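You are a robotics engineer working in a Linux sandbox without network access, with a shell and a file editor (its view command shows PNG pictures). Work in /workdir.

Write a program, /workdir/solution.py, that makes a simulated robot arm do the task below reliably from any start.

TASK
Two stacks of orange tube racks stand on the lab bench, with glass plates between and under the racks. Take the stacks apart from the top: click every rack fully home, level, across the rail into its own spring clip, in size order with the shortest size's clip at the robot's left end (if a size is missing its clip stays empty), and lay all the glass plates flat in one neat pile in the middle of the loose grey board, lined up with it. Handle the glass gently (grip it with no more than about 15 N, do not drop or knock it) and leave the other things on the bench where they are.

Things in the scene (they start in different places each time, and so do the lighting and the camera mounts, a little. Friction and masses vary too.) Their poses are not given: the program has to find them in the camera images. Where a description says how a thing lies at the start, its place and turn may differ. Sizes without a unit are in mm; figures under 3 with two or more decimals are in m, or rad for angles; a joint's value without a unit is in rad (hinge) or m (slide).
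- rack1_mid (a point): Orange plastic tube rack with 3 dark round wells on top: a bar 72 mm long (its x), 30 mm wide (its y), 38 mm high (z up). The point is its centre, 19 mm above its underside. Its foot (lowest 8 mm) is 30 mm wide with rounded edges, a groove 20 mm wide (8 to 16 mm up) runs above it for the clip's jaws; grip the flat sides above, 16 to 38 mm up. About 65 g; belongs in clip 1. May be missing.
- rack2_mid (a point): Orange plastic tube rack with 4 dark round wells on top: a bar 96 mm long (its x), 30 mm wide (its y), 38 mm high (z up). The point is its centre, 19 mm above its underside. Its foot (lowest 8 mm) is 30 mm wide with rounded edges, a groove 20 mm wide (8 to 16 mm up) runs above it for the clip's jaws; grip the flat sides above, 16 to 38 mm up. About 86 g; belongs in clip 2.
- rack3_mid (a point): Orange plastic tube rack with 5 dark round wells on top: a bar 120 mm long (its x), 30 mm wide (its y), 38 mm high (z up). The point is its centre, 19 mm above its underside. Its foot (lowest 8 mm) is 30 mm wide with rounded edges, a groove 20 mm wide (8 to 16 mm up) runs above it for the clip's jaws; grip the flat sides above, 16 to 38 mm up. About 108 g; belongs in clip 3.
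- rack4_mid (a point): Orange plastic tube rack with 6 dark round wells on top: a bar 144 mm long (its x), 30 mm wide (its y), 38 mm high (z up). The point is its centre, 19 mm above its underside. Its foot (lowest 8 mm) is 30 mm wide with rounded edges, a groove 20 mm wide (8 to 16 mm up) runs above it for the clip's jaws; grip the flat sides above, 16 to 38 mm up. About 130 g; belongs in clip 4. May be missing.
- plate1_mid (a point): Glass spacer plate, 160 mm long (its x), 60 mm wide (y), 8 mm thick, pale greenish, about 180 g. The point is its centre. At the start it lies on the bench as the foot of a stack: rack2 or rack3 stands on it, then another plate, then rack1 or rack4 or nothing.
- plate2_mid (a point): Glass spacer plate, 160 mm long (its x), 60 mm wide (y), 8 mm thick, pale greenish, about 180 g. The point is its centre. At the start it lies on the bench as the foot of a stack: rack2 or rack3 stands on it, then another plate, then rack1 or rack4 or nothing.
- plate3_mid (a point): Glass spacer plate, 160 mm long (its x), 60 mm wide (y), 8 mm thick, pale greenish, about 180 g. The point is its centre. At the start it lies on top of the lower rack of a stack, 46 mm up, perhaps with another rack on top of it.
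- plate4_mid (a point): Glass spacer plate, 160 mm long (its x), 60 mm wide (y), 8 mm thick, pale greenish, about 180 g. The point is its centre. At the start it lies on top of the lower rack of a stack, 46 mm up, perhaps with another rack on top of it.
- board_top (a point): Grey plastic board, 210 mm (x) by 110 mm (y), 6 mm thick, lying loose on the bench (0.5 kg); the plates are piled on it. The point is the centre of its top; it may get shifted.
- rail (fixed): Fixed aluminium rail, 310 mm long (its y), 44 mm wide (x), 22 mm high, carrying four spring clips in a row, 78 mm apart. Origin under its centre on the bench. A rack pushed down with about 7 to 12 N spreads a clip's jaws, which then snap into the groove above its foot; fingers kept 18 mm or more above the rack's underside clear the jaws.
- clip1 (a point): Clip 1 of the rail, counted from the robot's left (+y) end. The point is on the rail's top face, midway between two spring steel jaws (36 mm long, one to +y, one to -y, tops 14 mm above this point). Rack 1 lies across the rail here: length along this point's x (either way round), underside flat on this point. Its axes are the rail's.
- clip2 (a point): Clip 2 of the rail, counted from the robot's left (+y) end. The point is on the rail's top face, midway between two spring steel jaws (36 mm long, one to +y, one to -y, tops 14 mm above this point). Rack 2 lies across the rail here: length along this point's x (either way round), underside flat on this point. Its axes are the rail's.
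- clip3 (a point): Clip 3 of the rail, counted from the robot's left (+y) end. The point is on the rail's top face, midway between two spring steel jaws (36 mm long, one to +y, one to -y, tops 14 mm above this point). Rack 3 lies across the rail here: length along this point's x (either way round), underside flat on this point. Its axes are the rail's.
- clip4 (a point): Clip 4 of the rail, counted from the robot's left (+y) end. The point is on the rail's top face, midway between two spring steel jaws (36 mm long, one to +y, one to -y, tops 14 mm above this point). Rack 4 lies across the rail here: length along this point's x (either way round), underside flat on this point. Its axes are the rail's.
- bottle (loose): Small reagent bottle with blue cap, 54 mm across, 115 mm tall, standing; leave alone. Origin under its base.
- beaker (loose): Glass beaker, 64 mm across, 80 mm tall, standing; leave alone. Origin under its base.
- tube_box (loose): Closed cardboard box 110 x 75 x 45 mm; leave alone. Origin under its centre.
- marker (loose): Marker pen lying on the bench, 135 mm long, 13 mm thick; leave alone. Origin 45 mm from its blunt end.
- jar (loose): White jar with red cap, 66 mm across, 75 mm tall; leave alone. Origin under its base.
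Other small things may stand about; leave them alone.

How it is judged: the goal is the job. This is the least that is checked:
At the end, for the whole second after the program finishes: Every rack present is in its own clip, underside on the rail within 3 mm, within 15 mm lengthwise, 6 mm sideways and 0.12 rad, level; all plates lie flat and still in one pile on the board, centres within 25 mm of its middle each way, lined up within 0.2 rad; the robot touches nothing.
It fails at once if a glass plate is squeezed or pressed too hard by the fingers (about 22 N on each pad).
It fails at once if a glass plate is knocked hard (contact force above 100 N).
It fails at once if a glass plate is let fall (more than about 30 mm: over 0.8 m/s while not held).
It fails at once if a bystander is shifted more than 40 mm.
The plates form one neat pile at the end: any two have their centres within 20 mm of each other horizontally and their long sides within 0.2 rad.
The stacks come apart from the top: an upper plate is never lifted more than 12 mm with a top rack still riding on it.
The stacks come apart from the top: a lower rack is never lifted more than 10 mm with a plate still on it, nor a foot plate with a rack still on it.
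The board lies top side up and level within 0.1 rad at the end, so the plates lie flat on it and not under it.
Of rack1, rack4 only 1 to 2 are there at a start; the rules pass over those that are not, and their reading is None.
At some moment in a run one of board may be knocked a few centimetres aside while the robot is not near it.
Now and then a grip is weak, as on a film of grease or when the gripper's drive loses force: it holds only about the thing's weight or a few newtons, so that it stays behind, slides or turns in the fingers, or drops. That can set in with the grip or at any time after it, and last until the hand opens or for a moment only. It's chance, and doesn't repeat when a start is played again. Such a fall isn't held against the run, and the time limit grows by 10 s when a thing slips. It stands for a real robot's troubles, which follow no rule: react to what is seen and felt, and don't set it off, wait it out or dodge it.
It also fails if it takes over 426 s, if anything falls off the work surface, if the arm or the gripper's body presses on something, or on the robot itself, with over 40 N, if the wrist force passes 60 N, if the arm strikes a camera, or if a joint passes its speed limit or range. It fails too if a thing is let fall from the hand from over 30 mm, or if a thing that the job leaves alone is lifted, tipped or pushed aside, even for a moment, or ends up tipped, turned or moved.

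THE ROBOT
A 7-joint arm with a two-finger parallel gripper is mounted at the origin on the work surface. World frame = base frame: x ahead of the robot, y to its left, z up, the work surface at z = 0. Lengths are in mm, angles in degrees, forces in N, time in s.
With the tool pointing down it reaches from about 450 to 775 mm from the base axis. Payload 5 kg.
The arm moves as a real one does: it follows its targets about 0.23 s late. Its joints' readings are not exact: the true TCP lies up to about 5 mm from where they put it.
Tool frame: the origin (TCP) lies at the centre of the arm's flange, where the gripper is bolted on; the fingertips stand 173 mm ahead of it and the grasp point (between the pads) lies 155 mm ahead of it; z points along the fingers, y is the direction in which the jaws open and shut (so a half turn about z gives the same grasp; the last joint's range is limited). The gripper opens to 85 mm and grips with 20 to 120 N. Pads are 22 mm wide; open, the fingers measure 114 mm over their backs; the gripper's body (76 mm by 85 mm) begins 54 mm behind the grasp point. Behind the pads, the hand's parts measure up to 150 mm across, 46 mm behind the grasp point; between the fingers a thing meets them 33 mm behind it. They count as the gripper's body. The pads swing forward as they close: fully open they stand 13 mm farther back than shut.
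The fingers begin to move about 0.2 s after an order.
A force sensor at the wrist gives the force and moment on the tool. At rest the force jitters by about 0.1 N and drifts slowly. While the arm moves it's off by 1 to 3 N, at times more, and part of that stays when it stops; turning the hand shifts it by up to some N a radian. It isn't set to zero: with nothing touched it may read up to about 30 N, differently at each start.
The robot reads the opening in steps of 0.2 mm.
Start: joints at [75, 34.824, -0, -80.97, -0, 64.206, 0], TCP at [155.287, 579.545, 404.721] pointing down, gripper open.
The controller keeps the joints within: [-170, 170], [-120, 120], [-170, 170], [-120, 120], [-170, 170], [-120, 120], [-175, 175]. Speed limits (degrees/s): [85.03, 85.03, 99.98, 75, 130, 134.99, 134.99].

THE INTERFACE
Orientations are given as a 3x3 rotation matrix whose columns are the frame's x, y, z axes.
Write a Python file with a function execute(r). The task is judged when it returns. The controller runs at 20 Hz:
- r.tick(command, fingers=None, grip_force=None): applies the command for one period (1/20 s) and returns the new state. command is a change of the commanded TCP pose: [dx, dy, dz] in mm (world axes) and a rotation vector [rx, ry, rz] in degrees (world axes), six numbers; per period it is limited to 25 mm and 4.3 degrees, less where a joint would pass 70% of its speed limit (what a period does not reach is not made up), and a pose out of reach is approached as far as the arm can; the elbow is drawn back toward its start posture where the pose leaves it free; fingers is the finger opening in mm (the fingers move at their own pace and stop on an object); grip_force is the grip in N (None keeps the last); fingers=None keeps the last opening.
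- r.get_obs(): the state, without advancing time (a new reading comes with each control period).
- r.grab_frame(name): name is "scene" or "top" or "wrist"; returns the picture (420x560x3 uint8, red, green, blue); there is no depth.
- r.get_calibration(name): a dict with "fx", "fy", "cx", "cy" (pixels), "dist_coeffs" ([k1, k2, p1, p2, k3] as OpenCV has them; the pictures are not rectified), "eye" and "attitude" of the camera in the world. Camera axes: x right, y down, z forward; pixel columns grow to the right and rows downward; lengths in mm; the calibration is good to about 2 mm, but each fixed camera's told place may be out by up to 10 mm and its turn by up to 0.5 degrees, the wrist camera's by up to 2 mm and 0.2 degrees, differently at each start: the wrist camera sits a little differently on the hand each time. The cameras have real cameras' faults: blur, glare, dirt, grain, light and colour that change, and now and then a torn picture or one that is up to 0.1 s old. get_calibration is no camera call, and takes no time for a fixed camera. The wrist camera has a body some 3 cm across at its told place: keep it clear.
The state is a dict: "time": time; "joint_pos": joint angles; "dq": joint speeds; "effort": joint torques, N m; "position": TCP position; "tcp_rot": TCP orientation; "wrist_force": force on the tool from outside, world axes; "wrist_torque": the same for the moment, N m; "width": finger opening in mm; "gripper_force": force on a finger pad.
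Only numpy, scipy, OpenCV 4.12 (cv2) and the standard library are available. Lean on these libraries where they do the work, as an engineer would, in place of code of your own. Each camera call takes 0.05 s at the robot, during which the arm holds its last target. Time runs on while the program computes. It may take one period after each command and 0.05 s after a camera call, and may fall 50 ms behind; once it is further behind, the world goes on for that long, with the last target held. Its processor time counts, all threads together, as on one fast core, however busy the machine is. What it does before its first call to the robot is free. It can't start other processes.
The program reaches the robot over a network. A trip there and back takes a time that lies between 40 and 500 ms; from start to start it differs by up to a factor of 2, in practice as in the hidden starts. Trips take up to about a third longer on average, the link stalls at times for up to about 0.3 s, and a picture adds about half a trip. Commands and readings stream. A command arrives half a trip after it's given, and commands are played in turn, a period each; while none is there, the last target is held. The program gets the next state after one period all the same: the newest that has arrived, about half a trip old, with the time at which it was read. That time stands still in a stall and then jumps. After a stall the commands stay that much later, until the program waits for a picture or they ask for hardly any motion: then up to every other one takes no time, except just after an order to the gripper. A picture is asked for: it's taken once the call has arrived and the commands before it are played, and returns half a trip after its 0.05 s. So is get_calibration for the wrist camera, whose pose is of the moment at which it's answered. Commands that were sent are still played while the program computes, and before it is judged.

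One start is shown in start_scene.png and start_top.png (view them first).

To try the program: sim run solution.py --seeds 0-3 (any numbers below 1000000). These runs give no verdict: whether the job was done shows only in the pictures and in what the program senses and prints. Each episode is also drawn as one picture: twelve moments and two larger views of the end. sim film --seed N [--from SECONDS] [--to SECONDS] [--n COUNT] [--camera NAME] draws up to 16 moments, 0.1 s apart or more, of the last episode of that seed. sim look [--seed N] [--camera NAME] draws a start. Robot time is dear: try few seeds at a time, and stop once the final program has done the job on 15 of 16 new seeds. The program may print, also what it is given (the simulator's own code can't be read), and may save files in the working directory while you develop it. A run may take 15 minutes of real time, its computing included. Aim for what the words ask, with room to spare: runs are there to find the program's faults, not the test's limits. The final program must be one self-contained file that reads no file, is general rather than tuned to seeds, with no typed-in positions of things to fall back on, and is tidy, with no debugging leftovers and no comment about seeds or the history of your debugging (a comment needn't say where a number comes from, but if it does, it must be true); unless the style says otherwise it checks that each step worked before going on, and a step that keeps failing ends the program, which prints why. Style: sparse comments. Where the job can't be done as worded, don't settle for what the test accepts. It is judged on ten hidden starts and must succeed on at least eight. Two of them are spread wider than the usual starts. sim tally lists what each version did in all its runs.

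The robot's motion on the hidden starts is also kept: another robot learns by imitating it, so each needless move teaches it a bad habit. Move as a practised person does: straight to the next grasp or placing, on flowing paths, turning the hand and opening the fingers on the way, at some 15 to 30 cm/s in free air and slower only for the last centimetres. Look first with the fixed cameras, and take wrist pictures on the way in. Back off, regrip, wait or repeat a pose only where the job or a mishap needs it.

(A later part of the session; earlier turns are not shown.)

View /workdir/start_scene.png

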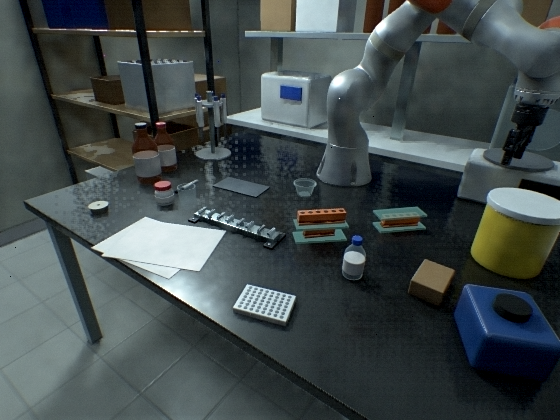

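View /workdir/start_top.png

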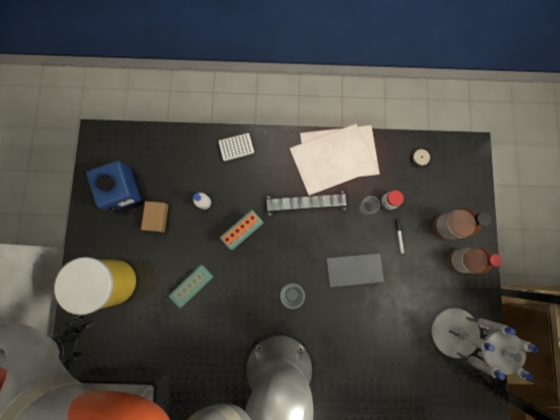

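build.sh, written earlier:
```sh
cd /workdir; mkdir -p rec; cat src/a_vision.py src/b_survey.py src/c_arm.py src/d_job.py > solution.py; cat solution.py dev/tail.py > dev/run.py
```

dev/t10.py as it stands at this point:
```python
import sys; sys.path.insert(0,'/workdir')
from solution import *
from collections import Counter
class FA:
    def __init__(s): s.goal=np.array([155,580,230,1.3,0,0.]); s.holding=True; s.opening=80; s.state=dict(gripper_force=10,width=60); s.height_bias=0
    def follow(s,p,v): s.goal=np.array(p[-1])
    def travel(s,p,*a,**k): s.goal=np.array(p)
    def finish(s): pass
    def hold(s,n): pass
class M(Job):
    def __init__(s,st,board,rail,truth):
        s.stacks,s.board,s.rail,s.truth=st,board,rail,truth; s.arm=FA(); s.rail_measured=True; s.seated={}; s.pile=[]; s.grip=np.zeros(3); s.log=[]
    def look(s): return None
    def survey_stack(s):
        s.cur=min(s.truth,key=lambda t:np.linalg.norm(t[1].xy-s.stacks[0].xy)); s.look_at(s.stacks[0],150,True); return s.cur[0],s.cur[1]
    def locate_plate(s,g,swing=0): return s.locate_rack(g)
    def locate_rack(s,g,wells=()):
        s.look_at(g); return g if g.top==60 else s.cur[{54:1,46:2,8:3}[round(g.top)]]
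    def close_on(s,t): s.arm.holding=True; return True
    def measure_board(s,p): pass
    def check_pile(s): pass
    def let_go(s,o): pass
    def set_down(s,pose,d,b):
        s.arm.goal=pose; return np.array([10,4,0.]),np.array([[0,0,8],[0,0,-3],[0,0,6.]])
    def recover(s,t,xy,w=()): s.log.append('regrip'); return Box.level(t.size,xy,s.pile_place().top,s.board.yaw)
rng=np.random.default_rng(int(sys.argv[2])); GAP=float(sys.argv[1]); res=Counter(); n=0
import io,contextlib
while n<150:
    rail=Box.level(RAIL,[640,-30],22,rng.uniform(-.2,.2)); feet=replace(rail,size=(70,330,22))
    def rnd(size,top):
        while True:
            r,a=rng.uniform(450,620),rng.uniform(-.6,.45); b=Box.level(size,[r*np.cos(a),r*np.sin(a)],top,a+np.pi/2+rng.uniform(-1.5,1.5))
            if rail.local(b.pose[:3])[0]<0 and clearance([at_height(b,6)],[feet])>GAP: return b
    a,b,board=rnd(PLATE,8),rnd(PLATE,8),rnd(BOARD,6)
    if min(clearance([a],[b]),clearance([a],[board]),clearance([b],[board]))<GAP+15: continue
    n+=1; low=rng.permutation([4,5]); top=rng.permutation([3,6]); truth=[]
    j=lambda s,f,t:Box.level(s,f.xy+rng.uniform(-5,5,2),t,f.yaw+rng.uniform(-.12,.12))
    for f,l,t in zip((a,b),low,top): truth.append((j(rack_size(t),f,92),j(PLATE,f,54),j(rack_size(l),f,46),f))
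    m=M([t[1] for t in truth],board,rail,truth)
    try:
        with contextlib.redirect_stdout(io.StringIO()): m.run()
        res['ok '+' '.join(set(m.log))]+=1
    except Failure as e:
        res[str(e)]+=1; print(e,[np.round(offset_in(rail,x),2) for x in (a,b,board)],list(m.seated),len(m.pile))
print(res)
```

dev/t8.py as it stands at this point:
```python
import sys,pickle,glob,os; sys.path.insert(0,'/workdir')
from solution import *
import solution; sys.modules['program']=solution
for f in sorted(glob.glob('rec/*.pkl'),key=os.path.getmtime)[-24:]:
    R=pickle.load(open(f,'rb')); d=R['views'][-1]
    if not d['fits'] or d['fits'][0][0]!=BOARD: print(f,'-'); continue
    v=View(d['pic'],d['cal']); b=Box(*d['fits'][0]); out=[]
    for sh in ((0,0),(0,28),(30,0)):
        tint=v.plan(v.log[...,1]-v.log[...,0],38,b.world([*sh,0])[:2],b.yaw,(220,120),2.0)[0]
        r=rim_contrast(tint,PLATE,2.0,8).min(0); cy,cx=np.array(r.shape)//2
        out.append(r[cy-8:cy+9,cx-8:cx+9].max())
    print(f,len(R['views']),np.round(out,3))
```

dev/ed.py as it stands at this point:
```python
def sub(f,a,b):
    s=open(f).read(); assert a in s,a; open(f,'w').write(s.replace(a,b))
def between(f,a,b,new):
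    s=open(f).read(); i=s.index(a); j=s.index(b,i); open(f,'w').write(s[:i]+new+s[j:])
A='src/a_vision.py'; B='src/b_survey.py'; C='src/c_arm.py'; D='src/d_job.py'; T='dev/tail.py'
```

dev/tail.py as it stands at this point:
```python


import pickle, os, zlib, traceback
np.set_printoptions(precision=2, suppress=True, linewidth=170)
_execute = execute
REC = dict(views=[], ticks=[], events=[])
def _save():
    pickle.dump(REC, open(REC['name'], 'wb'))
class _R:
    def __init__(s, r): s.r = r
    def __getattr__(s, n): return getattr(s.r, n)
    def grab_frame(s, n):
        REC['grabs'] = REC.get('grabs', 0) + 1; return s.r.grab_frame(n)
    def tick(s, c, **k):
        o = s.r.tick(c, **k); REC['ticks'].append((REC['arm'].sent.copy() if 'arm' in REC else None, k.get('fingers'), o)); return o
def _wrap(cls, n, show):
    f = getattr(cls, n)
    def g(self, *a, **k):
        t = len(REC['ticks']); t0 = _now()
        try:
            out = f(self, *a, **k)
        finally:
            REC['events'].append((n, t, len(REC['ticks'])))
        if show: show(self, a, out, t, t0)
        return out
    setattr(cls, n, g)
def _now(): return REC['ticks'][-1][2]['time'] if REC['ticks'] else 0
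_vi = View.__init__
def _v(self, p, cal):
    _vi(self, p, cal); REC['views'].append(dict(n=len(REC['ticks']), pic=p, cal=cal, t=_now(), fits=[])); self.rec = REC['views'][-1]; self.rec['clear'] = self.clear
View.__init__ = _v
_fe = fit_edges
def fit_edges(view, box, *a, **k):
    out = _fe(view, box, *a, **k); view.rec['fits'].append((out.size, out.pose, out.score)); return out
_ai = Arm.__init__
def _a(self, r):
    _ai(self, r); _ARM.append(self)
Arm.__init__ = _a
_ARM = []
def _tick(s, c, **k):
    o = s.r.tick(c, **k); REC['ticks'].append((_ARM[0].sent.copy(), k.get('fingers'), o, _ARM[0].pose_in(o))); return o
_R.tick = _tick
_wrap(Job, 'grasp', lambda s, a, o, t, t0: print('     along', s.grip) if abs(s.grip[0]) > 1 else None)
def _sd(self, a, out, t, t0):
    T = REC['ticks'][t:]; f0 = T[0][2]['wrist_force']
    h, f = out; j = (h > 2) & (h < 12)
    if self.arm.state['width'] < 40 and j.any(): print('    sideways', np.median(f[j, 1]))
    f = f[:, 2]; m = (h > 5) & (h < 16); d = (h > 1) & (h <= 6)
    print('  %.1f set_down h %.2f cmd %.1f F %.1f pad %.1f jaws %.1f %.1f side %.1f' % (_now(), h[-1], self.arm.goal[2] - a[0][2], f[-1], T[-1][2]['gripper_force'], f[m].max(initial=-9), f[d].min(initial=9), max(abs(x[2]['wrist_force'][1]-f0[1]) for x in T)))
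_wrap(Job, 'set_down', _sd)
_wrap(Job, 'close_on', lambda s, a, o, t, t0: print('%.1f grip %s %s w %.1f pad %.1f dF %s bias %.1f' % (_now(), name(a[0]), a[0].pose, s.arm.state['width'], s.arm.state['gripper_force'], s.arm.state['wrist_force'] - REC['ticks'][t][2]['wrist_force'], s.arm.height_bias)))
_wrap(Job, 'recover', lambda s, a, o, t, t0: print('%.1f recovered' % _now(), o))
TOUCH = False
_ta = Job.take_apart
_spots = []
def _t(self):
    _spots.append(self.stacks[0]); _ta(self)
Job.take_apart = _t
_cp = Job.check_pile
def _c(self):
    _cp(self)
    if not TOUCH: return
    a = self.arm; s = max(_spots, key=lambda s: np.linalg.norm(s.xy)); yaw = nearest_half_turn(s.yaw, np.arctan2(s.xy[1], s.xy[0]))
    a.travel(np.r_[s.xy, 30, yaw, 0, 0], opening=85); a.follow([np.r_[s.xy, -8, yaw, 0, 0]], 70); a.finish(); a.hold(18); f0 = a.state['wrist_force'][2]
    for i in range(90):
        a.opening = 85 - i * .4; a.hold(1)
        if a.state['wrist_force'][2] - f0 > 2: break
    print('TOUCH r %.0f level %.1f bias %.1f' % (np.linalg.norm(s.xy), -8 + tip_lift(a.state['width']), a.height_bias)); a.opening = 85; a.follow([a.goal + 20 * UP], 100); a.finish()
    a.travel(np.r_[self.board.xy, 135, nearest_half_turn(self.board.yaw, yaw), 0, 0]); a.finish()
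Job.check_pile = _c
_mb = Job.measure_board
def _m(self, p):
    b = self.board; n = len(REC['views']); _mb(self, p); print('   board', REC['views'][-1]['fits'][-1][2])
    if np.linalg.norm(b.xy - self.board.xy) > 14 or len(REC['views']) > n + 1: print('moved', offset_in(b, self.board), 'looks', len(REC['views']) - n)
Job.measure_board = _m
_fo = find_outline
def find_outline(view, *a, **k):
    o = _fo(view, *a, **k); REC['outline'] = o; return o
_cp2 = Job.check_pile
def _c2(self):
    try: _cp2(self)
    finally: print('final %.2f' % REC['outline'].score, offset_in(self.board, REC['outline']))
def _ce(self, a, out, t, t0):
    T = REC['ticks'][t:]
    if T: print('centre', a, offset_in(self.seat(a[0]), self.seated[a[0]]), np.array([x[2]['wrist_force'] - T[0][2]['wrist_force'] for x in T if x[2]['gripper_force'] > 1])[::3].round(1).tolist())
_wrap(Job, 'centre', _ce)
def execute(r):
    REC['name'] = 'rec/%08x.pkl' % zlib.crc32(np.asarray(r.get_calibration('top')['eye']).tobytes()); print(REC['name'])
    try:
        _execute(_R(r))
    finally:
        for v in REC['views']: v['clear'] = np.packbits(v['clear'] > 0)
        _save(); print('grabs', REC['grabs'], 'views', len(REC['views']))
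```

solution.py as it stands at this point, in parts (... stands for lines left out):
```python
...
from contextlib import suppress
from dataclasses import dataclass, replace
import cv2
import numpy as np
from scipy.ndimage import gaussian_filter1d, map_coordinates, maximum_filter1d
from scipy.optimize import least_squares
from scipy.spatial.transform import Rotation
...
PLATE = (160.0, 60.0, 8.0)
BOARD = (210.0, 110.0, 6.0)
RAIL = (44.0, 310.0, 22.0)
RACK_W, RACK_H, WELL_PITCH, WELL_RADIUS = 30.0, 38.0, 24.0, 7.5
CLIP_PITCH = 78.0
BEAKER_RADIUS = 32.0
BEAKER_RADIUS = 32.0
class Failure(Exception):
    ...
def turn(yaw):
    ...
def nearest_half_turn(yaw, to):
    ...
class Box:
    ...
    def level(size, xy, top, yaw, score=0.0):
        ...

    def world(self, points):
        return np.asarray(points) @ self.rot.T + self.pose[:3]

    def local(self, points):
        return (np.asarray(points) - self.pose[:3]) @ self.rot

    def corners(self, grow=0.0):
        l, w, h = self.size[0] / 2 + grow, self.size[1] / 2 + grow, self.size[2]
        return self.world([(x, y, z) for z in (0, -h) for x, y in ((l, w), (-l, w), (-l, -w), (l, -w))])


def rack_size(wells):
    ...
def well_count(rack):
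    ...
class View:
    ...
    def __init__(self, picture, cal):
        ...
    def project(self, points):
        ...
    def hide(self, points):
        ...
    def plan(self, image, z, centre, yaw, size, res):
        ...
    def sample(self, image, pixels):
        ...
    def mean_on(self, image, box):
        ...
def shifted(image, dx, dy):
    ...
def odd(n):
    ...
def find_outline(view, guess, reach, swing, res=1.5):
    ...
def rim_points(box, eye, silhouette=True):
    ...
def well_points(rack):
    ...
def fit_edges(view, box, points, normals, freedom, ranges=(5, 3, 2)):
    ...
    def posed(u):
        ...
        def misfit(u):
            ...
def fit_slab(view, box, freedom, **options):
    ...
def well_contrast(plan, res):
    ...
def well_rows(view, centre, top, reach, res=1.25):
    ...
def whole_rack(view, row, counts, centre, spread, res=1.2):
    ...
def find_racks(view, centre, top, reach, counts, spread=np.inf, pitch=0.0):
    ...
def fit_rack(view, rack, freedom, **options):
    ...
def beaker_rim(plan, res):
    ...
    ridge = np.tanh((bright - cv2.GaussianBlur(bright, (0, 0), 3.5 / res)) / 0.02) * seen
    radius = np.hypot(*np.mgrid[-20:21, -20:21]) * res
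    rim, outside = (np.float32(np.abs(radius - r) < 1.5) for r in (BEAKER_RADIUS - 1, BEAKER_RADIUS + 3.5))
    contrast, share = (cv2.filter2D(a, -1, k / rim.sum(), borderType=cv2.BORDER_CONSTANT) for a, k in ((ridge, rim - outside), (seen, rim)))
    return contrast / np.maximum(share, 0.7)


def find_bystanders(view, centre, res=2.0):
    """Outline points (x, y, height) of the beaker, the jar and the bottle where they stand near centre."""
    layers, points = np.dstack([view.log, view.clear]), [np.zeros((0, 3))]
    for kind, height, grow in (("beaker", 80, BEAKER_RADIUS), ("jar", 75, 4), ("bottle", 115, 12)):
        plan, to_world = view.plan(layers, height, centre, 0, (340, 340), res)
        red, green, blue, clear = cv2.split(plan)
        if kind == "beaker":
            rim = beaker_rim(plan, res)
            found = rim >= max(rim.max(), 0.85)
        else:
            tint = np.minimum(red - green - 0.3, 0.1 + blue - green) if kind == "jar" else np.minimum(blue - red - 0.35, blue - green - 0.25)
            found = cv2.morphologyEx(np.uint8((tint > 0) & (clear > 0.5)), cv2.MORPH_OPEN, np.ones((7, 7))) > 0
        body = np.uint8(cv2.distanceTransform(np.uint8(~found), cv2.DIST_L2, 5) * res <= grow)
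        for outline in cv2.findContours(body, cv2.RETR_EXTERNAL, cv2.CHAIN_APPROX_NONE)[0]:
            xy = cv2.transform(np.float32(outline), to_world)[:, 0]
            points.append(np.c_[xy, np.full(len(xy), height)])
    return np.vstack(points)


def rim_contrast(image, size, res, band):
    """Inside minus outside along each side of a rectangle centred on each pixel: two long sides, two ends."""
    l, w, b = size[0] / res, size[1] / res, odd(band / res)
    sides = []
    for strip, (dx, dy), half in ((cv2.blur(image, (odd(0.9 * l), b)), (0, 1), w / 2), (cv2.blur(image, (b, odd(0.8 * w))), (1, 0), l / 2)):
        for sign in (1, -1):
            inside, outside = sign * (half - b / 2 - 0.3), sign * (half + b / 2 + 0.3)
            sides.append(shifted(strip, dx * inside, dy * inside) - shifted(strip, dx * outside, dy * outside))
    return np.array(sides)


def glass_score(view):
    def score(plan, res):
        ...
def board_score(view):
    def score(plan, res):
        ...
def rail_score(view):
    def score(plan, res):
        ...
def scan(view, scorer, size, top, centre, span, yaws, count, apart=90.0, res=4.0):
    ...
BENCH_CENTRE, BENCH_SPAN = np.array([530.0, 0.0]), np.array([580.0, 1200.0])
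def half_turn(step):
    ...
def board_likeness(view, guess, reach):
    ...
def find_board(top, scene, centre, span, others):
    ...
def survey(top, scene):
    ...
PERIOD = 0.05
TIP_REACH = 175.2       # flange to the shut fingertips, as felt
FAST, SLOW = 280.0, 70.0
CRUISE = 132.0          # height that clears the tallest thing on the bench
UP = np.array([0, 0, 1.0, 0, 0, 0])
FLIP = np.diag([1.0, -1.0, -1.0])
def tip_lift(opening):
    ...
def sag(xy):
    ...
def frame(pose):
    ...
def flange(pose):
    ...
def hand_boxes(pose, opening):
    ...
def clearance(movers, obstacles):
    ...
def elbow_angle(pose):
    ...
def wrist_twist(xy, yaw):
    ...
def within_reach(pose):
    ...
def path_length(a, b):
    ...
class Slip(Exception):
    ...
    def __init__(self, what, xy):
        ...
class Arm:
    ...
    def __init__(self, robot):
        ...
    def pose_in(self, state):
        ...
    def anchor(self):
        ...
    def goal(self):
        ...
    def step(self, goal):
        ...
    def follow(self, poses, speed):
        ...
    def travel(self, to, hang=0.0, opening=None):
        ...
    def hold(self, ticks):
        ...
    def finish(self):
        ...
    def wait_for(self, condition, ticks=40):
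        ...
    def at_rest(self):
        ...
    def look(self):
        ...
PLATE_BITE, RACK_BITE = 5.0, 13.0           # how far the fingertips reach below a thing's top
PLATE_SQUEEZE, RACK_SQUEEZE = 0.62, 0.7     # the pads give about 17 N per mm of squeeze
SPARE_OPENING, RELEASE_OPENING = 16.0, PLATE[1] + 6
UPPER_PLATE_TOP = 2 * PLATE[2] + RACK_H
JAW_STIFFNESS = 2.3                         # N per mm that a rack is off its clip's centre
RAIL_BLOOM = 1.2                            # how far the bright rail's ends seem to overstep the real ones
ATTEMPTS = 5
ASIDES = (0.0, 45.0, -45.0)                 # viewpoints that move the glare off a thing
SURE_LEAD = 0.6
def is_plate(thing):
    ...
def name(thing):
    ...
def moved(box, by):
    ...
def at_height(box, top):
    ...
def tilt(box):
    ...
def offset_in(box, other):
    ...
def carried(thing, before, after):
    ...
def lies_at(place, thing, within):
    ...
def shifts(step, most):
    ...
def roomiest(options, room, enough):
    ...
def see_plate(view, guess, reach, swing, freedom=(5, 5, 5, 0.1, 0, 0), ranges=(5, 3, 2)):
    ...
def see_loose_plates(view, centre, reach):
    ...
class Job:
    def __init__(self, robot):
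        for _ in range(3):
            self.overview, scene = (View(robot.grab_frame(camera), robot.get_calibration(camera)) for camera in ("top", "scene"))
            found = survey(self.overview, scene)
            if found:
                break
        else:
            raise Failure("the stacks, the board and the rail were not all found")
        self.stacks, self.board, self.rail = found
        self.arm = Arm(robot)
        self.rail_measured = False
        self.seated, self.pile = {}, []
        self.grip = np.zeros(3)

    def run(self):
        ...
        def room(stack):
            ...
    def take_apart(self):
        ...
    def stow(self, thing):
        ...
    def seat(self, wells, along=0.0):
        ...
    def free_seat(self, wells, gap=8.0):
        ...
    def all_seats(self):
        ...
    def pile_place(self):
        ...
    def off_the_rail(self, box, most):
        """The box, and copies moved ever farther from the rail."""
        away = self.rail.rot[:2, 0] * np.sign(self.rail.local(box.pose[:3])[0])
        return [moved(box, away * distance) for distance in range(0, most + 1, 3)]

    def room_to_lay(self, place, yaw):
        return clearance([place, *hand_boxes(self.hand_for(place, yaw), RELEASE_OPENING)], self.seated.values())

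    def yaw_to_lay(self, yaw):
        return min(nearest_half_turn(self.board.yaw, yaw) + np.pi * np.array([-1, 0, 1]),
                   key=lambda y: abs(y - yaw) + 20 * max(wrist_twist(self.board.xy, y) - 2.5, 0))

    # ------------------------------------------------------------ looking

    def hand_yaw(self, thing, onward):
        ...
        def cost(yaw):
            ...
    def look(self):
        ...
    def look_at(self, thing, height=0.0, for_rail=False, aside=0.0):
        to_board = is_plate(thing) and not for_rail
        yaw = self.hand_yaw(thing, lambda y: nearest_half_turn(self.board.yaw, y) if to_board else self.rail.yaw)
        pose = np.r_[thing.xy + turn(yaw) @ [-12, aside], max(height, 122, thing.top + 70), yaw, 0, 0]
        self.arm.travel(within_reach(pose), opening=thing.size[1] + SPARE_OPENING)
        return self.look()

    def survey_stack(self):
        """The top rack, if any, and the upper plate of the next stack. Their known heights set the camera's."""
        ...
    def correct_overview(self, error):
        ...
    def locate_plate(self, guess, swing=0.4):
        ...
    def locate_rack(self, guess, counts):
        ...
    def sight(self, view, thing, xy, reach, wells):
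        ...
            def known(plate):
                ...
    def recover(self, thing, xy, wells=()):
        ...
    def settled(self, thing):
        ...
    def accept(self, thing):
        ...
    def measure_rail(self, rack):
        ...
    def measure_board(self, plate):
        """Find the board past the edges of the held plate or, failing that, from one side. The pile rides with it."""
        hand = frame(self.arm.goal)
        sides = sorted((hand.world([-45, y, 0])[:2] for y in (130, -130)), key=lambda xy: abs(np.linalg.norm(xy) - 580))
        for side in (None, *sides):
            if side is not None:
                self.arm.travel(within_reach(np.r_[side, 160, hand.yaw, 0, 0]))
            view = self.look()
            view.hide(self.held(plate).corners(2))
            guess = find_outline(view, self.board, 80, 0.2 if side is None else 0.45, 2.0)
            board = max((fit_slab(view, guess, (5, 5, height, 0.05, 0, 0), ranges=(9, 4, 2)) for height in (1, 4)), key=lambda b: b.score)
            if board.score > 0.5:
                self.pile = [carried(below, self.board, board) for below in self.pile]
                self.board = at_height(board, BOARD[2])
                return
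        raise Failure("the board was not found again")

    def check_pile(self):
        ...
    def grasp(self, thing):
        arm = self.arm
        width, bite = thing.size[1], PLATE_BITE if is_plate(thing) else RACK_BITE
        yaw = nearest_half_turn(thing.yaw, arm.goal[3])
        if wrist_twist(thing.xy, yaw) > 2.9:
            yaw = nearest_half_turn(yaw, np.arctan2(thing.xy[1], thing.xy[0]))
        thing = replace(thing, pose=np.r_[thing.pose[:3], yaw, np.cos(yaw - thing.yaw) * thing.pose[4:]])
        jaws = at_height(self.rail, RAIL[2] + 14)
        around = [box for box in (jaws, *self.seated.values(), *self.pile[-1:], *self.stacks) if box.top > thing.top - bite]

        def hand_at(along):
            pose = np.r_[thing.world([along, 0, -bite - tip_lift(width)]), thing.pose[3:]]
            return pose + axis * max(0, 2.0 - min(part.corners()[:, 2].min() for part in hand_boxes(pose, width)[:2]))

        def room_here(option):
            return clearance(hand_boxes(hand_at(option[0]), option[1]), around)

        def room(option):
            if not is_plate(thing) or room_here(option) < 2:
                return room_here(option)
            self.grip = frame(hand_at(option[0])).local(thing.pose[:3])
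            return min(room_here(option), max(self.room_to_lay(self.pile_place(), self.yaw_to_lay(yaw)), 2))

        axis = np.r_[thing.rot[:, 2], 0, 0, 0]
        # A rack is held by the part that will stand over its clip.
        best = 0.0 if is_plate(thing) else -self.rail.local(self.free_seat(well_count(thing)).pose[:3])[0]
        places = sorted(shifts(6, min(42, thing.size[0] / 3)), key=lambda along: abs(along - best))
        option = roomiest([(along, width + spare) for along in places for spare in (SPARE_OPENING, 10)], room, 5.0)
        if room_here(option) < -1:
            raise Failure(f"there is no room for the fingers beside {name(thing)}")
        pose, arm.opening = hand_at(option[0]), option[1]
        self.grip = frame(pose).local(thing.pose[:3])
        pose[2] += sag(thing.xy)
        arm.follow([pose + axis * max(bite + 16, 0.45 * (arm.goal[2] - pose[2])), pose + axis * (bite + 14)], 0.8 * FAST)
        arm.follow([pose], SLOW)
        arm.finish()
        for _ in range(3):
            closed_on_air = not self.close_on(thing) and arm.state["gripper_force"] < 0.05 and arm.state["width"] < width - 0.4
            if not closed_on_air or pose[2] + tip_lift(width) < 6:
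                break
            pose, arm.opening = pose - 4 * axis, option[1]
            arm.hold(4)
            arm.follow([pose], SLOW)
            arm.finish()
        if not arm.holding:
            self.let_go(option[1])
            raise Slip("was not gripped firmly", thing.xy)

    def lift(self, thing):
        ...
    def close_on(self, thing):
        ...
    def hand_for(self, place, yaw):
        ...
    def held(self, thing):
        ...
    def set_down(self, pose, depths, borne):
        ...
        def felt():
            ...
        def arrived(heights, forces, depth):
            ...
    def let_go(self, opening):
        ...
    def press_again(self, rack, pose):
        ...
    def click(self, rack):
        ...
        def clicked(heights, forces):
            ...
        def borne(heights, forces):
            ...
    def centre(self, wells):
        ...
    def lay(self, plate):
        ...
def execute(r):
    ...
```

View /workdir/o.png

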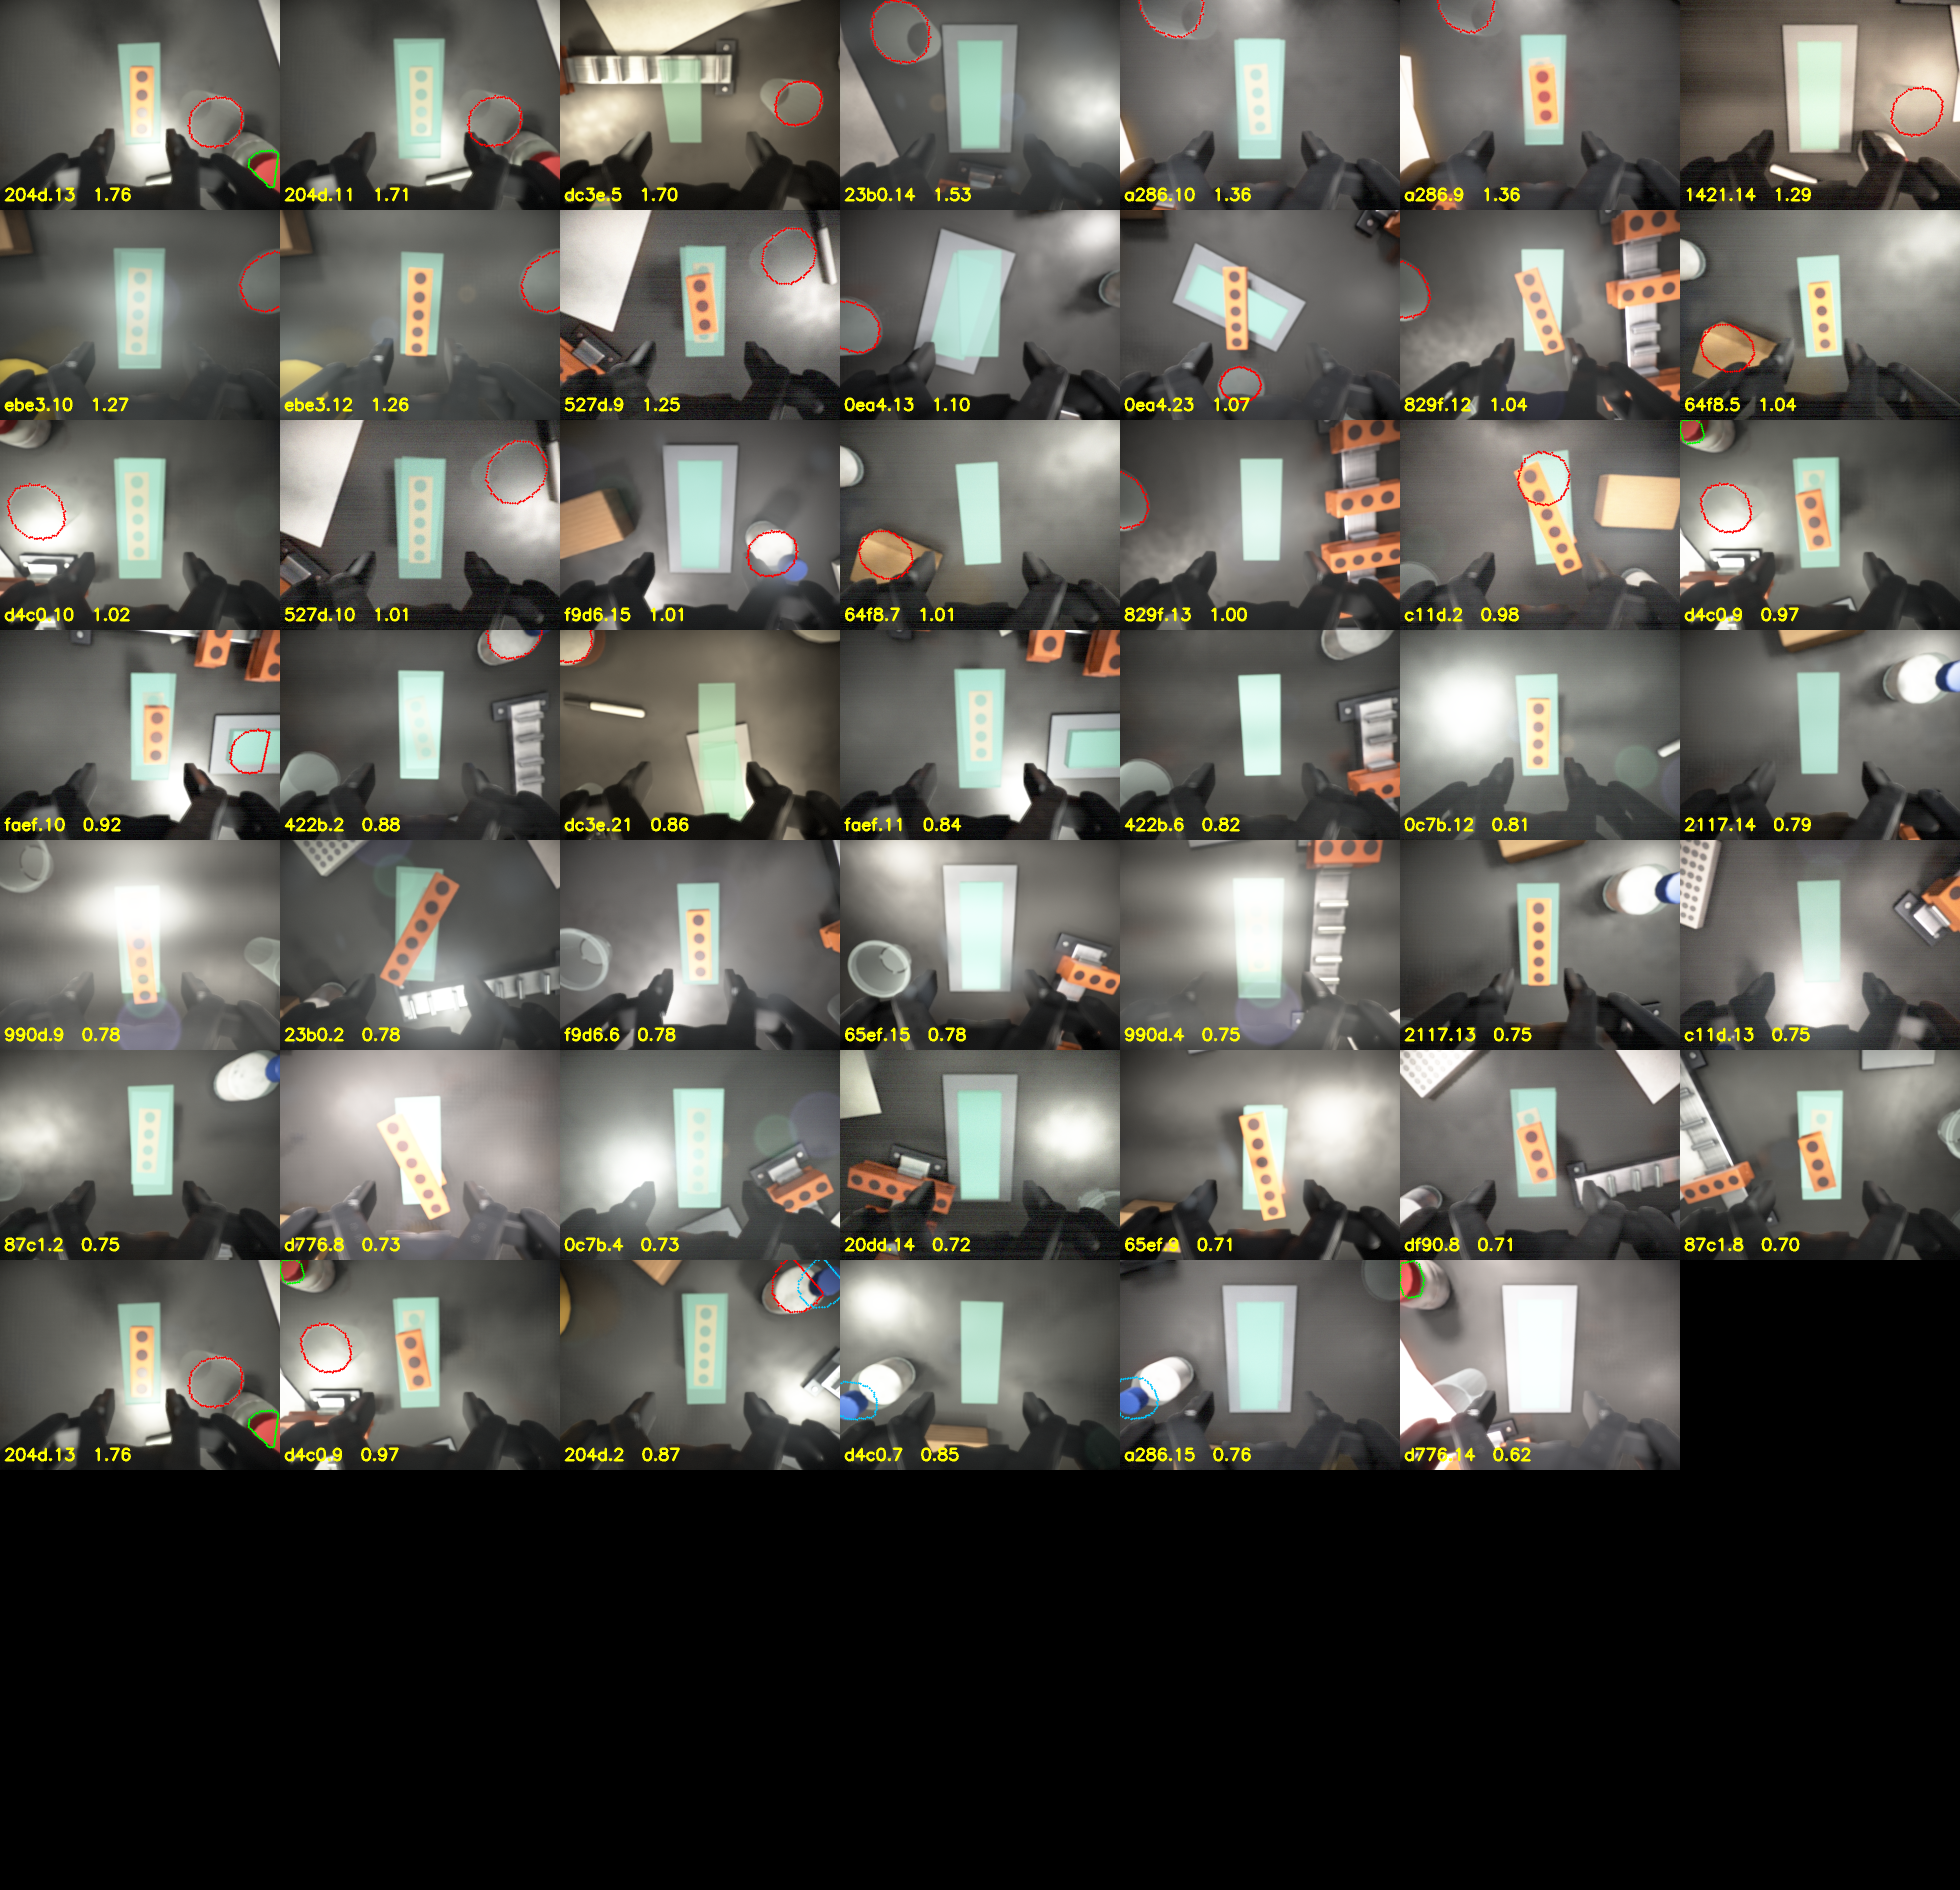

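```bash
cd /workdir && python - <<'E'
exec(open('dev/ed.py').read())
between(B,"def find_bystanders(","def rim_contrast(",'''def disc(diameter):
    return cv2.getStructuringElement(cv2.MORPH_ELLIPSE, (odd(diameter), odd(diameter)))


def find_bystanders(view, thing, res=2.0):
    """Outline points (x, y, height) of the tall things that stand round a thing."""
    layers = np.dstack([view.log, view.clear])

    def beaker(plan):
        rim = beaker_rim(plan, res)
        return (rim > 0.9) & (rim == cv2.dilate(rim, np.ones((15, 15))))

    def tinted(least_size, test):
        return lambda plan: cv2.morphologyEx(np.uint8(test(*cv2.split(plan)[:3]) & (plan[..., 3] > 0.5)), cv2.MORPH_OPEN, disc(least_size / res))

    jar_cap = tinted(14, lambda red, green, blue: (red > green + 0.3) & (green < blue + 0.1))
    bottle_cap = tinted(14, lambda red, green, blue: (blue > red + 0.3) & (blue > green + 0.2))
    cardboard = tinted(48, lambda red, green, blue: (red > green + 0.06) & (green > blue + 0.12))
    points = [np.zeros((0, 3))]
    for detect, height, grow in ((beaker, 80, BEAKER_RADIUS), (jar_cap, 75, 4), (bottle_cap, 115, 12), (cardboard, 45, 0)):
        plan, to_world = view.plan(layers, height, thing.xy, 0, (340, 340), res)
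        body = cv2.dilate(np.uint8(detect(plan)), disc(2 * grow / res))
        for outline in cv2.findContours(body, cv2.RETR_EXTERNAL, cv2.CHAIN_APPROX_NONE)[0]:
            outline = np.c_[cv2.transform(np.float32(outline), to_world)[:, 0], np.full(len(outline), height)]
            if thing.gap_to(outline) > 10:
                points.append(outline)
    return np.vstack(points)


''')
sub(A,"    def corners(self",'''    def gap_to(self, points):
        """The least gap to any of the points, seen from above."""
        return (np.abs(self.local(points)[:, :2]) - np.array(self.size[:2]) / 2).max(1).min(initial=np.inf)

    def corners(self''')
sub(D,"        self.grip = np.zeros(3)\n","        self.grip, self.bystanders = np.zeros(3), np.zeros((0, 3))\n")
sub(D,"""opening=thing.size[1] + SPARE_OPENING)
        return self.look()
""","""opening=thing.size[1] + SPARE_OPENING)
        view = self.look()
        self.bystanders = np.vstack([self.bystanders, find_bystanders(view, Box.level(PLATE, thing.xy, 0, thing.yaw))])
        return view
""")
sub(D,"""        def room(option):
            if not is_plate(thing) or room_here(option) < 2:
                return room_here(option)
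            self.grip = frame(hand_at(option[0])).local(thing.pose[:3])
            return min(room_here(option), max(self.room_to_lay(self.pile_place(), self.yaw_to_lay(yaw)), 2))
""","""        def room(option):
            pose = hand_at(option[0])
            here = min(room_here(option), max(self.room_by_bystanders(pose, option[1]), -0.9))
            if not is_plate(thing) or here < 2:
                return here
            self.grip = frame(pose).local(thing.pose[:3])
            return min(here, max(self.room_to_lay(self.pile_place(), self.yaw_to_lay(yaw)), 2))
""".replace("max(self.room_by_bystanders(pose, option[1]), -0.9)","self.room_by_bystanders(pose, option[1])"))
sub(D,"        if room_here(option) < -1:\n","        if room_here(option) < -1 or room(option) < -9:\n")
sub(D,"shifts(6, min(42, thing.size[0] / 3))","shifts(6, min(48, thing.size[0] / 3))")
sub(D,"    def yaw_to_lay(self",'''    def room_by_bystanders(self, pose, opening):
        tops = self.bystanders[:, 2]
        return min(part.gap_to(self.bystanders[tops + 3 > part.corners()[:, 2].min()]) for part in hand_boxes(pose, opening))

    def yaw_to_lay(self''')
between(D,"        sides = sorted((hand.world(","            if board.score > 0.5:",'''        side = min((1, -1), key=lambda side: abs(np.linalg.norm(hand.world([-45, 130 * side, 0])[:2]) - 580))
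        for aside, height in ((0, None), (130, 160), (170, 220)):
            if aside:
                self.arm.travel(within_reach(np.r_[hand.world([-45, aside * side, 0])[:2], height, hand.yaw, 0, 0]))
            view = self.look()
            view.hide(self.held(plate).corners(2))
            for other in (self.rail, *self.stacks):
                view.hide(replace(other, size=(*other.size[:2], other.top)).corners(5))
            face = replace(find_outline(view, self.board, 80, 0.45 if aside else 0.2, 2.0), size=(*BOARD[:2], 0.0))
            board = max((fit_slab(view, face, (5, 5, lift, 0.05, 0, 0), ranges=(9, 4, 2)) for lift in (1, 4)), key=lambda b: b.score)
''')
sub(D,"self.board = at_height(board, BOARD[2])","self.board = Box.level(BOARD, board.xy, BOARD[2], board.yaw)")
s=open('dev/t10.py').read().replace("s.log=[]","s.log=[]; s.bystanders=np.zeros((0,3))").replace("    def look(s): return None\n","    def look(s): return None\n").replace("class FA:","import solution\nsolution.find_bystanders=lambda *a: np.zeros((0,3))\nclass FA:"); open('dev/t10.py','w').write(s)
s=open('dev/tail.py').read()
s=s.replace("def execute(r):","""_ga = Job.grasp
def _g(self, t):
    g = self.room_by_bystanders(np.r_[t.xy, t.top - (10 if is_plate(t) else 14), t.yaw, 0, 0], t.size[1] + 16)
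    if g < 25: print('bystander gap at centre %.1f' % g)
    _ga(self, t)
Job.grasp = _g
def execute(r):""").replace("s == BOARD","s[:2] == BOARD[:2]")
open('dev/tail.py','w').write(s)
E
sh dev/build.sh; cat > dev/t16.py <<'E'
import sys,pickle,glob,os,time; sys.path.insert(0,'/workdir')
import solution; sys.modules['program']=solution
from solution import *
sel=[];ts=[]
for f in sorted(glob.glob('rec/*.pkl'),key=os.path.getmtime):
  R=pickle.load(open(f,'rb'))
  for i,d in enumerate(R['views'][:-1] if R['views'][-1]['fits'] and R['views'][-1]['fits'][0][0][0]==210 else R['views']):
    if i<2 or 'n' not in d or R['ticks'][d['n']-1][2]['gripper_force']>1: continue
    pose=R['ticks'][d['n']-1][0]; v=View(d['pic'],d['cal']); v.clear=np.unpackbits(d['clear']).reshape(420,560).astype(np.float32)
    t=Box.level(PLATE,pose[:2]+12*turn(pose[3])[:,0],0,pose[3]); t0=time.process_time(); P=find_bystanders(v,t); ts.append(time.process_time()-t0)
    g=min(p.gap_to(P[P[:,2]+3>p.corners()[:,2].min()]) for p in hand_boxes(np.r_[t.xy,-2,t.yaw,0,0],76))
    if g<28:
        I=np.ascontiguousarray(v.rgb[...,::-1]).astype(np.uint8)
        for p,q in zip(v.project(P),P): cv2.circle(I,tuple(int(a) for a in p),2,{80:(0,0,255),75:(0,255,0),115:(255,200,0),45:(255,0,255)}[round(q[2])],-1)
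        cv2.putText(I,f[4:8]+'.%d  %.0f'%(i,g),(8,400),0,1.1,(0,255,255),3); sel.append((g,cv2.resize(I,(280,210),interpolation=cv2.INTER_AREA)))
print(len(sel),np.mean(ts)); sel=[s for g,s in sorted(sel,key=lambda x:x[0])]; sel+=[sel[0]*0]*28
cv2.imwrite('o.png',np.vstack([np.hstack(sel[i:i+7]) for i in range(0,28,7)]))
E
python dev/t16.py
```

View /workdir/o.png

```text
18 0.011502820636734724
```

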